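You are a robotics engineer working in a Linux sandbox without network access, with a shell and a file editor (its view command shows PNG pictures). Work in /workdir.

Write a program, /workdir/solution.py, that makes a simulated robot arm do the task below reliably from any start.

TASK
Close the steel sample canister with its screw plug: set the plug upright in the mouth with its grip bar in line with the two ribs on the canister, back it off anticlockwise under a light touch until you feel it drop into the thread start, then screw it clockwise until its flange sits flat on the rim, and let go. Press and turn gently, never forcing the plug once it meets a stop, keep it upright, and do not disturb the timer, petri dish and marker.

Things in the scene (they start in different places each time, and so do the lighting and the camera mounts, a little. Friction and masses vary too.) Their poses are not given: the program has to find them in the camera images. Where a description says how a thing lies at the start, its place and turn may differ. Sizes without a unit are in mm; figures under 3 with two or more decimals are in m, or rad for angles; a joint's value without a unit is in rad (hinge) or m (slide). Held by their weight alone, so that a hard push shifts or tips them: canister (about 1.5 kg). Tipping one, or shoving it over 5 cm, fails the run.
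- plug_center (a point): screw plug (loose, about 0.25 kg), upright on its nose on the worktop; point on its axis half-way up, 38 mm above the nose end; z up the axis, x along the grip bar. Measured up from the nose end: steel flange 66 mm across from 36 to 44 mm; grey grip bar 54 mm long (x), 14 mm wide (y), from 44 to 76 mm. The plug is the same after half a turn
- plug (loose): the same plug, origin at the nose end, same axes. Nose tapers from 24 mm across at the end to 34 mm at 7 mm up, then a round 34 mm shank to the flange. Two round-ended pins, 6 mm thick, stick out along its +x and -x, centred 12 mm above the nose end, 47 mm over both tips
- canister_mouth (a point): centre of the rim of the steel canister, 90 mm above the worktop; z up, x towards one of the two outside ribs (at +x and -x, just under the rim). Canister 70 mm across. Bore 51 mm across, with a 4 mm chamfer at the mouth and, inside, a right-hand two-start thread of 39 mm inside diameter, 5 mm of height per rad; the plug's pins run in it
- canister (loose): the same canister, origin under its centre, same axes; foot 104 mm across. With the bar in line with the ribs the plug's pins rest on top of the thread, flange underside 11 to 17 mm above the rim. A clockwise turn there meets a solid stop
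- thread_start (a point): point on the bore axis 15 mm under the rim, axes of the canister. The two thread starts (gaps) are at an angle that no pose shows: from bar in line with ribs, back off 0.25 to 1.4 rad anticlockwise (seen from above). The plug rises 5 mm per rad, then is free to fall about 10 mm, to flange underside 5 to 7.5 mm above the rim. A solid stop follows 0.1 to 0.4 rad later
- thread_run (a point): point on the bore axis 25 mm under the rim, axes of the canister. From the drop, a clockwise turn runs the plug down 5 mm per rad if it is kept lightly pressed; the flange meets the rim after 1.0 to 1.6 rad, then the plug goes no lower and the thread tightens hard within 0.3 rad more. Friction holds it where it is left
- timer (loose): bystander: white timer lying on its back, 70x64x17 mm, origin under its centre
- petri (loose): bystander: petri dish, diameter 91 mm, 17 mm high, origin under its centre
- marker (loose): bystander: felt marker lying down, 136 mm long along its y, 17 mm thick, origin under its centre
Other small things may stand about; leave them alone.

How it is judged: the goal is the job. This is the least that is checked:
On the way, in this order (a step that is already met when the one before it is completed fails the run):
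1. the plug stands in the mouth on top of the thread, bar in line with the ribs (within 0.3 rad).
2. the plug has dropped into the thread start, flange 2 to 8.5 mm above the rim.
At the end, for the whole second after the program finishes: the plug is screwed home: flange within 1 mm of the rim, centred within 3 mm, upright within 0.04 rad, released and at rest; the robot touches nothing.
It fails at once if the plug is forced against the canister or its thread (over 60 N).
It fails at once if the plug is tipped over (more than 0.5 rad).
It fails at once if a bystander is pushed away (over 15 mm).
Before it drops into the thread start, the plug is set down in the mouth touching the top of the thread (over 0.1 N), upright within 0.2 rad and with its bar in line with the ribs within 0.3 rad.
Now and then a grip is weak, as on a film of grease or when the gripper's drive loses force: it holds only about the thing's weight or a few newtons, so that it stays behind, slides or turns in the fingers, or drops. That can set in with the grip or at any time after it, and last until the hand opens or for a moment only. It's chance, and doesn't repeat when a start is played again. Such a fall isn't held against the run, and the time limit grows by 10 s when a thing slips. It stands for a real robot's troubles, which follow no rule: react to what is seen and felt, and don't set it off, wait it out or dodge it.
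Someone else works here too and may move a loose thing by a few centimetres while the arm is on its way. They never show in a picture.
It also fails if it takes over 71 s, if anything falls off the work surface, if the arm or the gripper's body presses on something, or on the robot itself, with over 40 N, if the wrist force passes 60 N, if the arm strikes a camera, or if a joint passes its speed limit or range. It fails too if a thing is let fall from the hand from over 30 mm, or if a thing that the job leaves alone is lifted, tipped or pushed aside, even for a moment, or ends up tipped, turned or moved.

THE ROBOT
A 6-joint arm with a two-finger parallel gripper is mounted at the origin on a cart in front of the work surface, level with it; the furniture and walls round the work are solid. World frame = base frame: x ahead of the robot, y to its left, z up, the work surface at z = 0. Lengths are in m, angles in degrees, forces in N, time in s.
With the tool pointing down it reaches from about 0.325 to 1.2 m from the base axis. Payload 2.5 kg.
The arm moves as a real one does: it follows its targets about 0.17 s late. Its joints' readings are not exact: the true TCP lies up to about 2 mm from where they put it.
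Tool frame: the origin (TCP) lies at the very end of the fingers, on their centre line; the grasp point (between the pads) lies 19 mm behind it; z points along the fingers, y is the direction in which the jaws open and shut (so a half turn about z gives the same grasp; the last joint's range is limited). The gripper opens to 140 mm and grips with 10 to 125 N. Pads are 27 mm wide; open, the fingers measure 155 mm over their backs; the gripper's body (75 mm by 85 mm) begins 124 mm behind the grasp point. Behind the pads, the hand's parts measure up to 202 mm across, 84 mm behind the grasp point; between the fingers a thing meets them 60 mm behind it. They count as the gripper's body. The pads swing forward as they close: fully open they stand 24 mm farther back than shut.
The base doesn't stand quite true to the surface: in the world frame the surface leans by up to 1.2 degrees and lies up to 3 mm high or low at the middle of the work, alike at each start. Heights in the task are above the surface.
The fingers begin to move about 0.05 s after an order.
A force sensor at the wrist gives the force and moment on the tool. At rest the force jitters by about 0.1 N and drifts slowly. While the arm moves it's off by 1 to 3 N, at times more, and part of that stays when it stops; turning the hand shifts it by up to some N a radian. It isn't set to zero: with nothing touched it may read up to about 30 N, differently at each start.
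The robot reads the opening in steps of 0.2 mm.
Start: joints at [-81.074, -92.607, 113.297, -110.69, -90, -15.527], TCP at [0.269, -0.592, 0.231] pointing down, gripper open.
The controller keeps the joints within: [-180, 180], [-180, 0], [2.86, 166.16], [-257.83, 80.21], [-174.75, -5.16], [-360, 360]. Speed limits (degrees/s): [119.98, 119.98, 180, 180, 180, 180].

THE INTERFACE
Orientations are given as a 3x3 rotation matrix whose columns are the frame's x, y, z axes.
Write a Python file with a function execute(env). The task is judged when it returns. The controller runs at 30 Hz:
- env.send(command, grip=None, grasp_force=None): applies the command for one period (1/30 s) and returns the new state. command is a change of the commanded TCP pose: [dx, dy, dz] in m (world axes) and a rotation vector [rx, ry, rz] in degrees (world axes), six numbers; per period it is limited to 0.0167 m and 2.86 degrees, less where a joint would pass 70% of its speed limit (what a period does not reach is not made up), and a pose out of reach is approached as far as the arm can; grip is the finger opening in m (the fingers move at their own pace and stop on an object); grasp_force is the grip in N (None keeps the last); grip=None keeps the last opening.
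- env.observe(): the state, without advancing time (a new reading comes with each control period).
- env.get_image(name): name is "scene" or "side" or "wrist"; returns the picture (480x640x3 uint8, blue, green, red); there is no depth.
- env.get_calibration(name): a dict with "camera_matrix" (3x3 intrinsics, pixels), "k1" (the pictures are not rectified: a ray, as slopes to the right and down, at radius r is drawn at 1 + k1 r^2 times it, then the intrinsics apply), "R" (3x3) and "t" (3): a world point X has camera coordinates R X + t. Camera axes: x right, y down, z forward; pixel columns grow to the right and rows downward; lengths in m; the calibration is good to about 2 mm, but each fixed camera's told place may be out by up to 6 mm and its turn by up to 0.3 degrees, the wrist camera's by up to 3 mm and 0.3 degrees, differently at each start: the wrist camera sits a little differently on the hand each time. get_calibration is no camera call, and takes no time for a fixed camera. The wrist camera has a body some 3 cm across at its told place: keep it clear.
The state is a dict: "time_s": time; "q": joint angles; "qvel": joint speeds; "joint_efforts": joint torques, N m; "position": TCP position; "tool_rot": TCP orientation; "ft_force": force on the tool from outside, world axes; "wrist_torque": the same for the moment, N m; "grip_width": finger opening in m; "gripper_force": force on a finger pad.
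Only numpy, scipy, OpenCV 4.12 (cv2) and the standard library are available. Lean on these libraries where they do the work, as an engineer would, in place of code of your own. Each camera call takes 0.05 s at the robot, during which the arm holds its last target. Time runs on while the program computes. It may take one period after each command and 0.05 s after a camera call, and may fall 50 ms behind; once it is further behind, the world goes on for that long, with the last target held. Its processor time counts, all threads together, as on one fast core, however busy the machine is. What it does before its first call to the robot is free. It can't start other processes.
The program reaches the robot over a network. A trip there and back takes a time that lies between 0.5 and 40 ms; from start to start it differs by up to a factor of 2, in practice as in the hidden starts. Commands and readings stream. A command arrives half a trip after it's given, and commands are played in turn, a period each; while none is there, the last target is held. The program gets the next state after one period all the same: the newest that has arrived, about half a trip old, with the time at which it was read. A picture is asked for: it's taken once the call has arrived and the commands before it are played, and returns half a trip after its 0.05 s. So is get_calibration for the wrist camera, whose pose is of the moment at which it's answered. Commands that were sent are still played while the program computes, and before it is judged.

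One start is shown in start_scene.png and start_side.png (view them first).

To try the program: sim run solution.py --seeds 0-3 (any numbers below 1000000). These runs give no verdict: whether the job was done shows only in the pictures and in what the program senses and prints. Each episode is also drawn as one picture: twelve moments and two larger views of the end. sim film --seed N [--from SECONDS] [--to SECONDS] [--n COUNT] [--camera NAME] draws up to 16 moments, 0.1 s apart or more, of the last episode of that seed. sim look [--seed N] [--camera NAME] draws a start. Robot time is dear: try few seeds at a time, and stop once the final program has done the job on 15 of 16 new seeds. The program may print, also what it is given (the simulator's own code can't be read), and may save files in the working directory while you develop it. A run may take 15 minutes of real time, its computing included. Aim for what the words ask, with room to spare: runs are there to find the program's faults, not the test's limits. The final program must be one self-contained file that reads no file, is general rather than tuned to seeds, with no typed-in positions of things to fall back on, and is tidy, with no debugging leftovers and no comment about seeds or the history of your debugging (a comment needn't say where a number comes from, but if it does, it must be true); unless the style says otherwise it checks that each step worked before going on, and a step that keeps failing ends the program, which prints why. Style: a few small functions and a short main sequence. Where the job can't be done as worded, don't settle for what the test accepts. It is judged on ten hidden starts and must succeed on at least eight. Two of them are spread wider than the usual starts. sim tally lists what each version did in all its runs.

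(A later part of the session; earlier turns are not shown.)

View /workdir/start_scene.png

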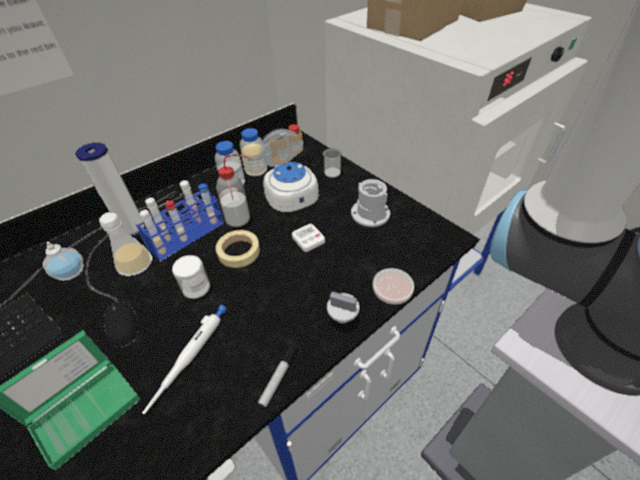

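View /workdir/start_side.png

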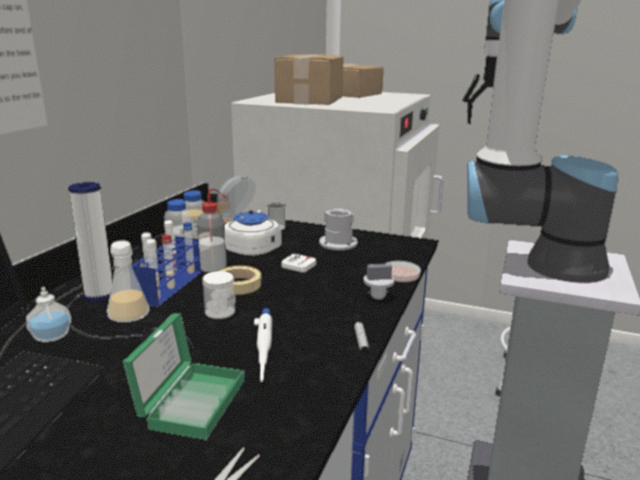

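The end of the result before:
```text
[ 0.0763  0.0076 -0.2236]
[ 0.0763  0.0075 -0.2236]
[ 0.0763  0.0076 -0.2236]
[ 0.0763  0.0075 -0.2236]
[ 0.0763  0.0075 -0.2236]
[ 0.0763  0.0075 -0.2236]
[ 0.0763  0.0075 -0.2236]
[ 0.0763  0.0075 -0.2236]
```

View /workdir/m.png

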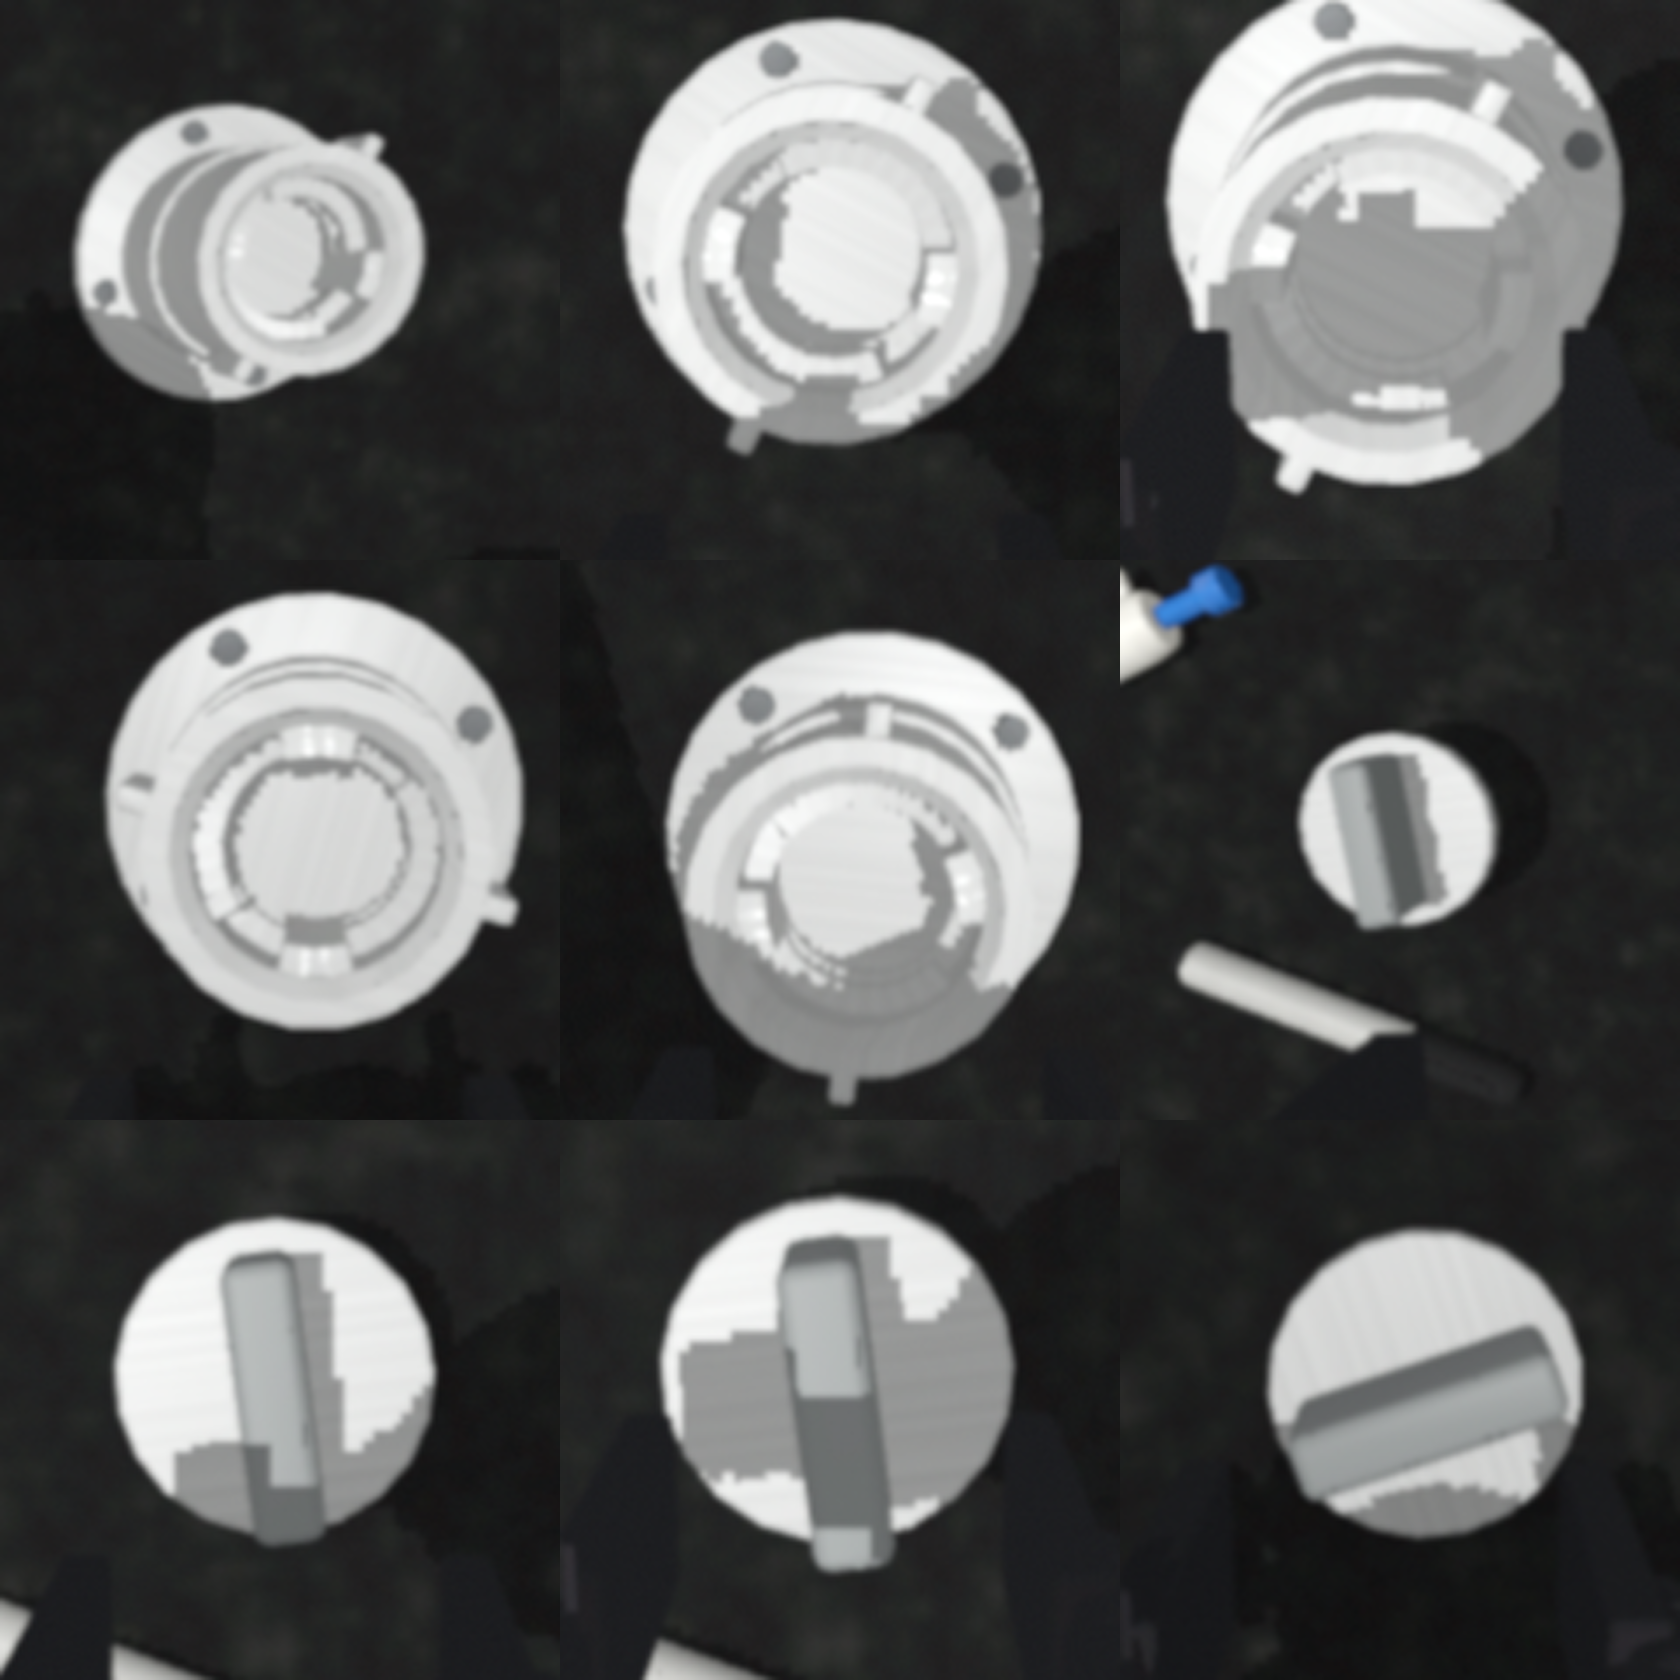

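```bash
cd /workdir; python3 -c "import matplotlib; print(matplotlib.__version__)"; python3 -c "
import pickle,numpy as np
np.set_printoptions(precision=3,suppress=True,linewidth=200)
V,L=pickle.load(open('d/p1.pkl','rb'))
i0=51+65+50
u=np.linspace(0,1,16);u=u*u*(3-2*u)
for k in range(29):
  s=L[i0+k];print(round(s['time_s'],3),round(130-35*u[min(k+1,15)],2),round(s['position'][2]*1e3,2),s['ft_force'],s['wrist_torque'])
print(np.array([s['grip_width'] for s in L[116:166]]))
"
```

```text
5.825 129.55 130.0 [  1.791   6.663 -12.768] [ 0.113 -0.009  0.001]
5.858 128.3 130.03 [  1.803   6.758 -12.691] [ 0.12  -0.015  0.004]
5.892 126.36 130.01 [  1.645   6.608 -12.646] [0.121 0.001 0.001]
5.925 123.86 129.97 [  1.795   6.688 -12.265] [0.117 0.019 0.004]
5.958 120.93 129.7 [  1.716   6.751 -12.213] [ 0.112  0.024 -0.004]
5.992 117.68 129.2 [  1.783   7.057 -11.964] [ 0.122  0.051 -0.002]
6.025 114.25 128.22 [  1.377   6.97  -11.584] [0.12  0.053 0.013]
6.058 110.75 126.82 [  1.657   6.872 -12.   ] [0.128 0.051 0.01 ]
6.092 107.32 124.9 [  1.69    7.121 -12.11 ] [0.121 0.047 0.007]
6.125 104.07 122.67 [  1.3     7.034 -12.024] [0.12  0.028 0.006]
6.158 101.14 120.02 [  1.06    6.778 -11.911] [ 0.119  0.018 -0.004]
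6.192 98.64 117.1 [  1.427   6.254 -12.23 ] [ 0.128  0.004 -0.   ]
6.225 96.7 114.0 [  1.078   5.863 -12.289] [ 0.122 -0.001  0.01 ]
6.258 95.45 110.89 [  0.898   6.152 -12.398] [ 0.123 -0.016  0.008]
6.292 95.0 107.9 [  1.093   5.935 -12.435] [ 0.131 -0.033 -0.002]
6.325 95.0 105.13 [  1.3     6.254 -12.124] [ 0.131 -0.045  0.004]
6.358 95.0 102.55 [  2.028   6.551 -13.318] [ 0.122 -0.061  0.01 ]
6.392 95.0 100.39 [  2.079   6.611 -13.523] [ 0.129 -0.073 -0.005]
6.425 95.0 98.71 [  1.544   6.635 -13.843] [ 0.131 -0.062  0.005]
6.458 95.0 97.48 [  1.963   6.654 -13.466] [ 0.116 -0.055  0.005]
6.492 95.0 96.65 [  1.582   6.799 -13.451] [ 0.116 -0.036  0.015]
6.525 95.0 96.06 [  1.607   6.417 -13.047] [ 0.133 -0.041  0.005]
6.558 95.0 95.73 [  1.427   6.345 -12.972] [ 0.121 -0.031  0.005]
6.592 95.0 95.47 [  1.703   6.747 -12.99 ] [ 0.13  -0.019  0.013]
6.625 95.0 95.31 [  1.614   6.794 -12.692] [ 0.126 -0.013 -0.005]
6.658 95.0 95.2 [  1.943   6.844 -12.709] [ 0.125 -0.012  0.009]
6.692 95.0 95.11 [  1.915   6.848 -12.606] [ 0.122 -0.016  0.007]
6.725 95.0 95.11 [  1.88    6.778 -12.616] [ 0.122 -0.014 -0.003]
6.758 95.0 95.09 [  1.719   6.815 -12.61 ] [ 0.13  -0.007  0.01 ]
[0.14  0.14  0.139 0.132 0.124 0.116 0.107 0.099 0.091 0.082 0.074 0.065 0.057 0.051 0.05  0.05  0.05  0.05  0.05  0.05  0.05  0.05  0.05  0.05  0.05  0.05  0.05  0.05  0.05  0.05  0.05  0.05  0.05
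 0.05  0.05  0.05  0.05  0.05  0.05  0.05  0.05  0.05  0.05  0.05  0.05  0.05  0.05  0.05  0.05  0.05 ]
Traceback (most recent call last):
  File "<string>", line 1, in <module>
    import matplotlib; print(matplotlib.__version__)
    ^^^^^^^^^^^^^^^^^
ModuleNotFoundError: No module named 'matplotlib'
```

```bash
cd /workdir; cat > vis.py <<'E'
from dataclasses import dataclass, field

import cv2
import numpy as np
from scipy.ndimage import map_coordinates, maximum_filter
from scipy.optimize import least_squares
from scipy.spatial.transform import Rotation

cv2.setNumThreads(1)

# Outlines as level circles (radius, height). The first one is what the search looks for.
PLUG = ((0.0328, 0.044), (0.0328, 0.036))
CANISTER = ((0.0517, 0.008), (0.0517, 0.0), (0.0348, 0.090))
BRIGHT = 70  # grey level that parts steel, even in shadow, from the black worktop


@dataclass
class Rig:
    """What is learnt about the set-up: the camera mount's error and the worktop's lean."""
    mount: np.ndarray = field(default_factory=lambda: np.zeros(6))
    lean: np.ndarray = field(default_factory=lambda: np.zeros(2))

    def level(self):
        return Rotation.from_rotvec([*self.lean, 0]).as_matrix()


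class View:
    """A wrist picture and the camera pose it was taken from."""

    def __init__(self, image, cal):
        self.image = image
        self.grey = cv2.cvtColor(image, cv2.COLOR_BGR2GRAY).astype(np.float32)
        self.K, self.k1 = np.array(cal["camera_matrix"]), cal["k1"]
        self.R, self.t = np.array(cal["R"]), np.array(cal["t"])
        self.eye = -self.R.T @ self.t

    def project(self, points, rig):
        fix = Rotation.from_rotvec(rig.mount[3:]).as_matrix()
        cam = (points @ self.R.T + self.t) @ fix.T + rig.mount[:3]
        slope = cam[..., :2] / cam[..., 2:]
        slope = slope * (1 + self.k1 * np.minimum((slope ** 2).sum(-1, keepdims=True), 2))
        return slope * np.diag(self.K)[:2] + self.K[:2, 2]

    def sample(self, pixels):
        return map_coordinates(self.grey, [pixels[..., 1], pixels[..., 0]], order=1, cval=np.nan)


def ring(radius, height, angles):
    return np.stack(np.broadcast_arrays(radius * np.cos(angles), radius * np.sin(angles), height), -1)


def outline(shape, eye):
    """Points of the shape's circles that lie on its outline, seen from eye (in the shape's frame)."""
    points = np.vstack([ring(r, h, np.linspace(0, 2 * np.pi, 72, endpoint=False)) for r, h in shape])
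    keep = np.ones(len(points), bool)
    for r, h in shape:
        hit = eye + (points - eye) * ((eye[2] - h) / (eye[2] - points[:, 2:]))
        keep &= np.hypot(hit[:, 0], hit[:, 1]) > r - 1e-6
    return points[keep]


def find_edges(view, rig, shape, origin, reach):
    """Bright-to-dark edges within reach pixels of the expected outline: model points, pixels, normals, share found."""
    points = outline(shape, view.eye - origin)
    world = origin + points @ rig.level().T
    pixels = view.project(world, rig)
    normals = view.project(world + points * [0.01, 0.01, 0], rig) - pixels
    normals /= np.linalg.norm(normals, axis=1, keepdims=True)
    steps = np.arange(-reach - 2.5, reach + 2.6, 0.5)
    profile = np.nan_to_num(view.sample(pixels[:, None] + steps[:, None] * normals[:, None]))
    inner, outer, middle = profile[:, :-10], profile[:, 10:], profile[:, 5:-5]
    excess = middle - (inner + outer) / 2
    edge = (excess[:, :-1] > 0) & (excess[:, 1:] <= 0) & ((inner > 2 * outer) & (outer < BRIGHT) & (inner > BRIGHT) & (outer > 0))[:, 1:]
    at = steps[5:-6] + 0.5 * excess[:, :-1] / np.maximum(excess[:, :-1] - excess[:, 1:], 1e-6)
    best = np.argmin(np.where(edge, np.abs(at), np.inf), axis=1)
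    found = edge.any(axis=1)
    pixels += normals * at[np.arange(len(at)), best, None]
    return points[found], pixels[found], normals[found], found.mean()


def fit(views, rig, shape, origin, calibrate=False, z_spread=0.005, reaches=(8, 4, 2)):
    """Fit the shape's place (and, if asked, the rig) to its outlines: place, rig, share of outline matched."""
    prior = np.r_[origin, rig.mount, rig.lean]
    spread = np.r_[0.05, 0.05, z_spread, [0.002] * 3, [0.004] * 3, [0.02] * 2][:11 if calibrate else 3]

    def unpack(x):
        full = prior + np.pad(x * spread, (0, 11 - len(x)))
        return full[:3], Rig(full[3:9], full[9:])

    def misfit(x, edges):
        place, trial = unpack(x)
        level = trial.level()
        return np.concatenate([((view.project(place + points @ level.T, trial) - pixels) * normals).sum(1)
                               for view, (points, pixels, normals, _) in zip(views, edges)] + [x * 0.5])

    x = np.zeros(len(spread))
    for reach in reaches:
        place, trial = unpack(x)
        edges = [find_edges(view, trial, shape, place, reach) for view in views]
        x = least_squares(misfit, x, args=(edges,), loss="cauchy", f_scale=reach / 4, max_nfev=8).x
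    place, trial = unpack(x)
    return place, trial, min(find_edges(view, trial, shape, place, 1)[3] for view in views)
E
cat > t1.py <<'E'
import pickle,time,vis
from vis import *
np.set_printoptions(precision=2,suppress=True,linewidth=200)
V,L=pickle.load(open('d/p1.pkl','rb'));W=[View(v[0],v[1]) for v in V]
for i in (0,4,5,6,7):
    t=time.time();p,r,q=fit([W[i]],Rig(),CANISTER,np.array([.572,.083,0]));print(i,p*1e3,q,time.time()-t)
for i in (0,1,2,3):
    p,r,q=fit([W[i]],Rig(),PLUG,np.array([.5,.458,0]));print(i,p*1e3,q)
for h in (.004,.006,.008,.010,.012):
  C=((.0517,h),)+CANISTER[1:]
  for idx in ((0,4,6,7),(4,6,7),(4,7),(4,6)):
    t=time.time();p,r,q=fit([W[i] for i in idx],Rig(),C,np.array([.572,.083,0]),True)
    res=[]
    for i in idx:
        a,b,n,_=find_edges(W[i],r,C,p,1.5);e=((W[i].project(p+a@r.level().T,r)-b)*n).sum(1);res+=[np.median(e[a[:,2]<.05]),np.median(e[a[:,2]>.05]),np.median(abs(e))]
    print(h,idx,p*1e3,r.mount[:3]*1e3,np.degrees(r.mount[3:]),np.degrees(r.lean),round(q,2),round(time.time()-t,2),np.array(res))
    if h==.008 and len(idx)==4:R=r
for i in (0,1,2,3):
    p,r,q=fit([W[i]],R,PLUG,np.array([.5,.458,0]));print(i,p*1e3,q)
E
OMP_NUM_THREADS=1 python3 t1.py
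```

```text
0 [578.67  88.33  -0.55] 0.8837209302325582 0.013176202774047852
4 [577.79  85.48  -4.25] 0.9210526315789473 0.011003732681274414
5 [577.53  85.09  -3.93] 0.7590361445783133 0.010802984237670898
6 [579.31  84.05  -1.13] 0.7894736842105263 0.010032176971435547
7 [581.02  85.78   1.  ] 0.9382716049382716 0.0089111328125
0 [501.59 462.08   0.8 ] 0.9594594594594594
1 [502.94 459.24   0.84] 0.9305555555555556
2 [502.63 458.72  -0.15] 0.9315068493150684
3 [505.11 457.43  -0.88] 0.958904109589041
0.004 (0, 4, 6, 7) [579.23  85.83   1.12] [ 5.11 -2.86 -0.39] [-0.65 -0.62 -0.98] [0.68 0.36] 0.83 0.05 [-0.23  0.87  0.38 -0.06  0.66  0.18 -0.02 -0.07  0.12 -0.14 -0.05  0.18]
0.004 (4, 6, 7) [579.15  85.87   1.35] [ 2.4  -3.25 -0.42] [-0.71 -0.21 -0.81] [0.68 0.6 ] 0.91 0.04 [-0.08  0.3   0.17  0.   -0.32  0.15 -0.04  0.21  0.14]
0.004 (4, 7) [579.17  86.04   1.41] [ 1.81 -3.5  -0.42] [-0.77 -0.2  -0.03] [0.45 0.7 ] 0.94 0.03 [-0.03 -0.01  0.14 -0.01  0.1   0.12]
0.004 (4, 6) [579.25  85.91   1.41] [ 0.7  -1.3  -0.44] [-0.46 -0.06 -0.01] [0.57 1.06] 0.94 0.03 [-0.02 -0.03  0.14  0.01  0.03  0.1 ]
0.006 (0, 4, 6, 7) [579.23  85.9   -0.64] [ 4.82 -0.67 -0.03] [-0.33 -0.61 -0.69] [0.74 0.48] 0.88 0.05 [-0.24  0.56  0.31 -0.04  0.54  0.17 -0.01 -0.12  0.12 -0.15 -0.09  0.18]
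0.006 (4, 6, 7) [579.13  85.94  -0.44] [ 1.93 -0.66 -0.06] [-0.33 -0.17 -0.53] [0.7 0.7] 0.93 0.05 [-0.05  0.18  0.16  0.03 -0.26  0.13 -0.05  0.21  0.13]
0.006 (4, 7) [579.15  86.05  -0.41] [ 1.2  -0.91 -0.1 ] [-0.38 -0.11 -0.02] [0.48 0.79] 0.95 0.03 [-0.04 -0.    0.14 -0.01  0.03  0.1 ]
0.006 (4, 6) [579.22  85.93  -0.07] [0.46 0.69 0.16] [-0.15 -0.02 -0.01] [0.62 1.09] 0.95 0.03 [-0.01 -0.01  0.13  0.02 -0.02  0.1 ]
0.008 (0, 4, 6, 7) [579.2   85.98  -2.02] [4.55 1.1  0.53] [-0.07 -0.59 -0.45] [0.87 0.64] 0.91 0.05 [-0.13  0.31  0.26 -0.03  0.29  0.14 -0.   -0.15  0.11 -0.14 -0.1   0.17]
0.008 (4, 6, 7) [579.11  85.99  -1.88] [1.19 1.61 0.54] [ 0.01 -0.07 -0.4 ] [0.72 0.81] 0.93 0.05 [-0.04  0.14  0.12  0.03 -0.28  0.13 -0.04  0.15  0.15]
0.008 (4, 7) [579.12  86.07  -1.79] [0.63 1.32 0.51] [-0.04 -0.03 -0.01] [0.54 0.88] 0.96 0.03 [-0.01  0.01  0.13 -0.01  0.    0.1 ]
0.008 (4, 6) [579.2   85.96  -1.72] [0.13 2.42 0.52] [0.11 0.03 0.  ] [0.7  1.07] 0.94 0.03 [ 0.01 -0.03  0.11  0.   -0.03  0.11]
0.01 (0, 4, 6, 7) [579.16  86.08  -3.71] [4.17 2.95 0.7 ] [ 0.19 -0.56 -0.23] [1.   0.78] 0.91 0.05 [-0.1   0.15  0.23  0.03  0.05  0.14  0.01 -0.08  0.11 -0.11 -0.13  0.16]
0.01 (4, 6, 7) [579.1   86.05  -3.92] [0.79 4.31 0.65] [ 0.4  -0.04 -0.16] [0.77 0.91] 0.93 0.04 [ 0.01  0.17  0.12  0.05 -0.25  0.11 -0.04  0.11  0.16]
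0.01 (4, 7) [579.11  86.09  -3.69] [0.1  3.82 0.65] [0.33 0.05 0.01] [0.6  0.96] 0.96 0.03 [ 0.03 -0.03  0.12 -0.01 -0.02  0.13]
0.01 (4, 6) [579.16  85.98  -4.05] [-0.29  5.52  0.61] [0.57 0.08 0.02] [0.7  1.15] 0.93 0.03 [ 0.03 -0.06  0.11 -0.02 -0.04  0.1 ]
0.012 (0, 4, 6, 7) [579.12  86.17  -5.66] [3.64 5.08 0.64] [ 0.49 -0.5   0.01] [1.13 0.92] 0.92 0.05 [-0.07  0.01  0.21  0.07 -0.14  0.17  0.05  0.02  0.11 -0.04 -0.14  0.18]
0.012 (4, 6, 7) [579.07  86.09  -6.15] [0.24 7.13 0.58] [ 0.81  0.03 -0.08] [0.82 1.  ] 0.92 0.04 [ 0.04  0.13  0.12  0.04 -0.16  0.11 -0.04  0.04  0.18]
0.012 (4, 7) [579.09  86.1   -5.94] [-0.28  6.73  0.59] [0.75 0.1  0.02] [0.68 1.03] 0.95 0.03 [ 0.06 -0.05  0.11 -0.01 -0.03  0.16]
0.012 (4, 6) [579.1   86.02  -6.39] [-0.47  8.23  0.56] [0.96 0.11 0.02] [0.75 1.18] 0.92 0.03 [ 0.04  0.02  0.11 -0.02 -0.05  0.08]
0 [503.72 462.22  -3.09] 0.9594594594594594
1 [504.17 460.96   0.87] 0.9315068493150684
2 [503.78 460.92  -0.26] 0.9324324324324325
3 [503.86 459.88  -0.43] 0.972972972972973
```

```bash
cd /workdir; sed -i 's/(0.0517, 0.008)/(0.0517, 0.007)/' vis.py; cat >> vis.py <<'E'


def search(view, rig, shape, around, span, accept):
    """The best-fitting, acceptable place of the shape within span of a point, or None."""
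    (radius, height), cell = shape[0], 0.002
    axis = np.arange(-span - radius, span + radius, cell)
    grid = np.stack(np.broadcast_arrays(axis[:, None], axis, height), -1) + around
    bright = (view.sample(view.project(grid, rig)) > BRIGHT).astype(np.float32)
    distance = np.hypot(*np.mgrid[-32:33, -32:33]) * cell
    disc, halo = distance < radius - 0.003, np.abs(distance - radius - 0.005) < 0.002
    inside, outside = (cv2.filter2D(bright, -1, (k / k.sum()).astype(np.float32)) for k in (disc, halo))
    score = (inside - outside) * (inside > 0.85)
    peaks = np.argwhere((score == maximum_filter(score, 15)) & (score > 0.3))
    peaks = sorted(peaks, key=lambda p: -score[tuple(p)])[:5]
    fits = [fit([view], rig, shape, grid[tuple(p)] - [0, 0, height], reaches=(4, 2)) for p in peaks]
    fits = [(share, place) for place, _, share in fits if accept(place, share)]
    return max(fits, key=lambda f: f[0])[1] if fits else None


def patch(view, rig, origin, along, across, height):
    """Grey levels of a level strip, for each heading in HEADINGS, averaged along it."""
    u, v = ring(1, 0, HEADINGS)[:, None, None], ring(1, 0, HEADINGS + np.pi / 2)[:, None, None]
    points = u * along[:, None] + v * across[:, None, None] + [0, 0, height]
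    return view.sample(view.project(origin + points @ rig.level().T, rig))


HEADINGS = np.radians(np.arange(0, 360, 2.0))


def bar_heading(view, rig, plug):
    """Heading of the grip bar from its long edges, and their contrast."""
    grey = patch(view, rig, plug, np.linspace(-0.018, 0.018, 13), np.arange(-0.012, 0.0121, 0.001), 0.066)
    slope = np.abs(np.median(np.diff(np.log(np.nan_to_num(grey) + 1), axis=1), axis=2)).sum(1)
    return HEADINGS[np.argmax(slope)], slope.max()


def rib_heading(views, rig, canister):
    """Heading of the ribs, which show as bright stubs against the worktop, and their contrast."""
    score = 0
    for view in views:
        grey = patch(view, rig, canister, np.linspace(0.0375, 0.0405, 4), np.array([-0.006, -0.001, 0.001, 0.006]), 0.086)
        grey = np.log(np.nan_to_num(grey, nan=BRIGHT) + 1).mean(2)
        sides = grey[:, [0, 3]].max(1)
        score = score + np.maximum(grey[:, 1:3].mean(1) - sides, 0) * (sides < np.log(BRIGHT))
    score = score.reshape(2, -1).sum(0)
    return HEADINGS[np.argmax(score)], score.max()
E
cat > t1.py <<'E'
import pickle,time,vis
from vis import *
np.set_printoptions(precision=2,suppress=True,linewidth=200)
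V,L=pickle.load(open('d/p1.pkl','rb'));W=[View(v[0],v[1]) for v in V]
r=Rig()
def acc(p,q):print('   ',p*1e3,q,bar_heading(W[0],r,p));return q>.5
for sh in PLUG,CANISTER:
    t=time.time();print(search(W[0],r,sh,np.array([.52,.25,0]),.4,acc),time.time()-t)
p,r,q=fit([W[i] for i in (4,6,7)],Rig(),CANISTER,np.array([.572,.083,0]),True)
for i in (0,4,5,6,7):print(rib_heading([W[i]],r,fit([W[i]],r,CANISTER,p)[0]))
for i in (0,1,2,3):print(bar_heading(W[i],r,fit([W[i]],r,PLUG,np.array([.5,.458,0]))[0]))
E
OMP_NUM_THREADS=1 python3 t1.py
```

```text
    [501.58 462.08   0.78] 0.9594594594594594 (np.float64(0.06981317007977318), np.float32(0.974854))
    [645.29 229.32  -0.44] 0.2602739726027397 (np.float64(1.9547687622336491), np.float32(0.39227057))
    [678.07 534.77 -10.6 ] 0.36 (np.float64(2.3736477827122884), np.float32(0.39166737))
    [690.   559.98   2.8 ] 0.631578947368421 (np.float64(1.53588974175501), np.float32(0.0013136864))
    [720.22 -67.51   0.07] 0.02631578947368421 (np.float64(2.6878070480712677), np.float32(0.0132761))
[0.5  0.46 0.  ] 0.15968942642211914
    [578.62  88.42  -0.29] 0.896551724137931 (np.float64(0.03490658503988659), np.float32(0.19107056))
    [578.64  88.41  -0.3 ] 0.896551724137931 (np.float64(0.03490658503988659), np.float32(0.18996048))
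    [578.63  88.41  -0.3 ] 0.896551724137931 (np.float64(0.03490658503988659), np.float32(0.18973494))
    [578.63  88.41  -0.31] 0.896551724137931 (np.float64(0.03490658503988659), np.float32(0.18946505))
    [578.65  88.4   -0.29] 0.9195402298850575 (np.float64(0.03490658503988659), np.float32(0.18954849))
[ 0.58  0.09 -0.  ] 0.13177275657653809
(np.float64(2.6878070480712677), np.float32(1.2188025))
(np.float64(2.652900463031381), np.float32(1.3150153))
(np.float64(2.652900463031381), np.float32(1.7555585))
(np.float64(2.652900463031381), np.float32(1.3296409))
(np.float64(2.652900463031381), np.float32(1.4300017))
(np.float64(0.10471975511965978), np.float32(0.9851122))
(np.float64(0.10471975511965978), np.float32(0.91971016))
(np.float64(0.10471975511965978), np.float32(0.73491764))
(np.float64(0.10471975511965978), np.float32(1.6907549))
```

```bash
cd /workdir; cat > mot.py <<'E'


class Trouble(Exception):
    """A step did not work."""


PERIOD = 1 / 30
PITCH = 0.005
RIM = 0.090
FLANGE_UNDER, FLANGE_TOP = 0.036, 0.044
OVERVIEW = np.array([0.48, 0.25, 0.45])


class Arm:
    """Steers a point fixed to the hand (the TCP plus offset), with the fingers square to the worktop."""

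    def __init__(self, env):
        self.env, self.state, self.rig = env, env.observe(), Rig()
        self.tcp, self.rot = np.array(self.state["position"]), np.array(self.state["tool_rot"])
        self.yaw = np.arctan2(self.rot[1, 0], self.rot[0, 0])
        self.offset = np.zeros(3)
        self.zero = np.zeros(6)

    @property
    def up(self):
        return self.rig.level()[:, 2]

    @property
    def target(self):
        return self.tcp + self.rot @ self.offset

    @property
    def point(self):
        return self.state["position"] + self.state["tool_rot"] @ self.offset

    @property
    def load(self):
        return np.r_[self.state["ft_force"], self.state["wrist_torque"]] - self.zero

    def step(self, point, yaw):
        rot = self.rig.level() @ Rotation.from_euler("z", yaw).as_matrix() @ np.diag([1, -1, -1])
        tcp = point - rot @ self.offset
        turn = Rotation.from_matrix(rot @ self.rot.T).as_rotvec(degrees=True)
        turn *= 2.85 / max(np.linalg.norm(turn), 2.85)
        self.state = self.env.send(np.r_[tcp - self.tcp, turn])
        self.tcp, self.rot, self.yaw = tcp, Rotation.from_rotvec(turn, degrees=True).as_matrix() @ self.rot, yaw

    def wait(self, seconds):
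        for _ in range(round(seconds / PERIOD)):
            self.step(self.target, self.yaw)

    def move(self, point, yaw=None, speed=0.42, settle=True):
        start, yaw0 = self.target, self.yaw
        turn = 0 if yaw is None else yaw - yaw0
        distance = np.linalg.norm(point - start)
        seconds = max(distance / speed, abs(turn) / 1.4, 0.05) + 0.3
        n = int(np.ceil(seconds / PERIOD))
        pace = np.minimum(np.minimum(np.arange(n), np.arange(n)[::-1]) + 0.5, 0.3 / PERIOD)
        for share in np.cumsum(pace) / pace.sum():
            self.step(start + share * (point - start), yaw0 + share * turn)
        if settle:
            self.settle()

    def settle(self):
        for i in range(25):
            self.wait(PERIOD)
            if i > 6 and np.abs(self.state["qvel"]).max() < 0.4:
                break

    def grip(self, width, force=None):
        self.state = self.env.send(np.zeros(6), width, force)

    def tare(self):
        loads = []
        for _ in range(4):
            self.wait(PERIOD)
            loads.append(self.load)
        self.zero = self.zero + np.mean(loads, axis=0)

    def look(self):
        return View(self.env.get_image("wrist"), self.env.get_calibration("wrist"))


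def nearest(heading, to):
    return to + (heading - to + np.pi / 2) % np.pi - np.pi / 2


def find_plug(arm, view, around, span):
    return search(view, arm.rig, PLUG, around, span, lambda p, share: share > 0.5 and bar_heading(view, arm.rig, p)[1] > 0.45)


def find_canister(arm, view, around, span):
    return search(view, arm.rig, CANISTER, around, span, lambda p, share: share > 0.5)


def touch(arm, depth, speed):
    arm.tare()
    for _ in range(int(depth / speed / PERIOD)):
        arm.step(arm.target - arm.up * speed * PERIOD, arm.yaw)
        if arm.load[2] > 2:
            return True
    return False


def execute(env):
    arm = Arm(env)
    arm.move(OVERVIEW, 0)
    view = arm.look()
    can = find_canister(arm, view, OVERVIEW * [1, 1, 0], 0.4)
    plug = find_plug(arm, view, OVERVIEW * [1, 1, 0], 0.4)
    bar = bar_heading(view, arm.rig, plug)[0]
    views = []
    for yaw in (-1.3, 0, 1.3):
        arm.move(can + ring(0.02, 0.16, yaw), yaw)
        views.append(arm.look())
    can = find_canister(arm, views[0], can, 0.07)
    can, arm.rig, share = fit(views, arm.rig, CANISTER, can, True)
    ribs, c = rib_heading(views, arm.rig, can)
    print(can, arm.rig, share, ribs, c)
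    yaw = nearest(bar, 0.5)
    arm.grip(0.06, 40)
    arm.move(plug + ring(-0.03, 0.14, yaw), yaw)
    view = arm.look()
    plug = find_plug(arm, view, plug, 0.07)
    yaw = nearest(bar_heading(view, arm.rig, plug)[0], yaw)
    print(plug, yaw)
    arm.grip(0.04)
    arm.move(plug + arm.up * 0.1, yaw)
    arm.look()
    arm.grip(0.024)
    arm.move(plug + arm.up * 0.051, yaw)
    print(touch(arm, 0.014, 0.006), arm.point - plug, arm.target - plug)
    arm.step(arm.point + arm.up * 0.001, yaw)
    arm.wait(0.4)
    arm.grip(0)
    arm.wait(0.6)
    arm.look()
    arm.move(arm.target + arm.up * 0.105)
    arm.look()
    yaw = nearest(ribs, yaw)
    arm.move(can + arm.up * 0.15, yaw)
    arm.look()
    arm.move(can + arm.up * (RIM + 0.009 + 0.021), speed=0.04)
    print(touch(arm, 0.014, 0.003), arm.point - can, arm.target - can)
    arm.wait(1)
    arm.look()
    for dz in (0.0005, 0.0005, -0.0005, -0.0005):
        arm.step(arm.target + arm.up * dz, arm.yaw)
        arm.wait(0.6)
    for d in np.array([[.001,0,0],[-.002,0,0],[.001,0,0],[0,.001,0],[0,-.002,0],[0,.001,0]]):
        arm.step(arm.target + d, arm.yaw)
        arm.wait(0.5)
E
cat vis.py mot.py > solution.py
cat > mk.sh <<'E'
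#!/bin/bash
# dev only: solution + recorder
cat solution.py > dbg.py
cat >> dbg.py <<'P'

_execute = execute
class _Rec:
    def __init__(s, env): s.env=env; s.L=[]; s.V=[]; s.cmd=np.zeros(6)
    def send(s,c,*a,**k):
        st=s.env.send(c,*a,**k); s.cmd=s.cmd+c; s.L.append((s.cmd,st)); return st
    def observe(s): return s.env.observe()
    def get_image(s,n):
        s.im=s.env.get_image(n); return s.im
    def get_calibration(s,n):
        c=s.env.get_calibration(n); s.V.append((s.im,c,s.env.observe())); return c
def execute(env):
    import pickle,glob
    np.set_printoptions(precision=4,suppress=True,linewidth=200)
    r=_Rec(env)
    try: _execute(r)
    finally:
        import time
        name='/workdir/d/r_%d.pkl'%(time.time()*10%1e6)
        pickle.dump((r.V,r.L),open(name,'wb')); print(name)
P
E
chmod +x mk.sh; ./mk.sh; sim run dbg.py --seeds 1-1
cat > show.py <<'E'
import pickle,sys,cv2,numpy as np
V,L=pickle.load(open(sys.argv[1],'rb'));I=[cv2.putText(v[0].copy(),'%d t=%.1f'%(i,v[2]['time_s']),(5,25),0,.8,(0,255,255),2) for i,v in enumerate(V)]
if len(sys.argv)>2:I=[I[int(i)] for i in sys.argv[2:]]
while len(I)%3:I.append(I[0]*0)
cv2.imwrite('m.png',np.vstack([np.hstack(I[i:i+3]) for i in range(0,len(I),3)]))
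E
cat > log.py <<'E'
import pickle,sys,numpy as np
V,L=pickle.load(open(sys.argv[1],'rb'));a,b=map(float,sys.argv[2:4]);k=int(sys.argv[4]) if len(sys.argv)>4 else 1
z0=L[0][1]['position'][2];S=[l for l in L if a<=l[1]['time_s']<=b]
for c,s in S[::k]:
    R=s['tool_rot'];print('%.2f cz %.2f p %.2f %.2f %.2f yaw %.3f F %.1f %.1f %.1f M %.2f %.2f %.3f w %.1f g %.0f'%(s['time_s'],(c[2]+z0)*1e3,*s['position']*1e3,np.arctan2(R[1,0],R[0,0]),*s['ft_force'],*s['wrist_torque'],s['grip_width']*1e3,s['gripper_force']))
E
python3 show.py $(ls -t d/r_*|head -1)
```

View /workdir/m.png

```text
seed 1: ran (30.3 s, 0.3 s of it while the program computed)
  peaks (forces smoothed over 0.04 s; joint_speed as a share of its limit): {'wrist_N': 10.91, 'joint_speed': 0.5}
  printed:
    [ 0.5492  0.225  -0.001 ] Rig(mount=array([-0.0008, -0.0016, -0.0002, -0.0077, -0.0023, -0.0003]), lean=array([0.0116, 0.0159])) 0.8823529411764706 0.4537856055185257 4.6009865
    [ 0.537   0.3724 -0.0016] 1.8151424220741026
    True [ 0.0007 -0.0005  0.044 ] [ 0.0007 -0.0005  0.0428]
    True [ 0.0017 -0.0013  0.1114] [ 0.0018 -0.0013  0.1109]
    /workdir/d/r_241250.pkl
seed 1 drawn, picture: /workdir/pics/film_3_1.png
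1 run
```

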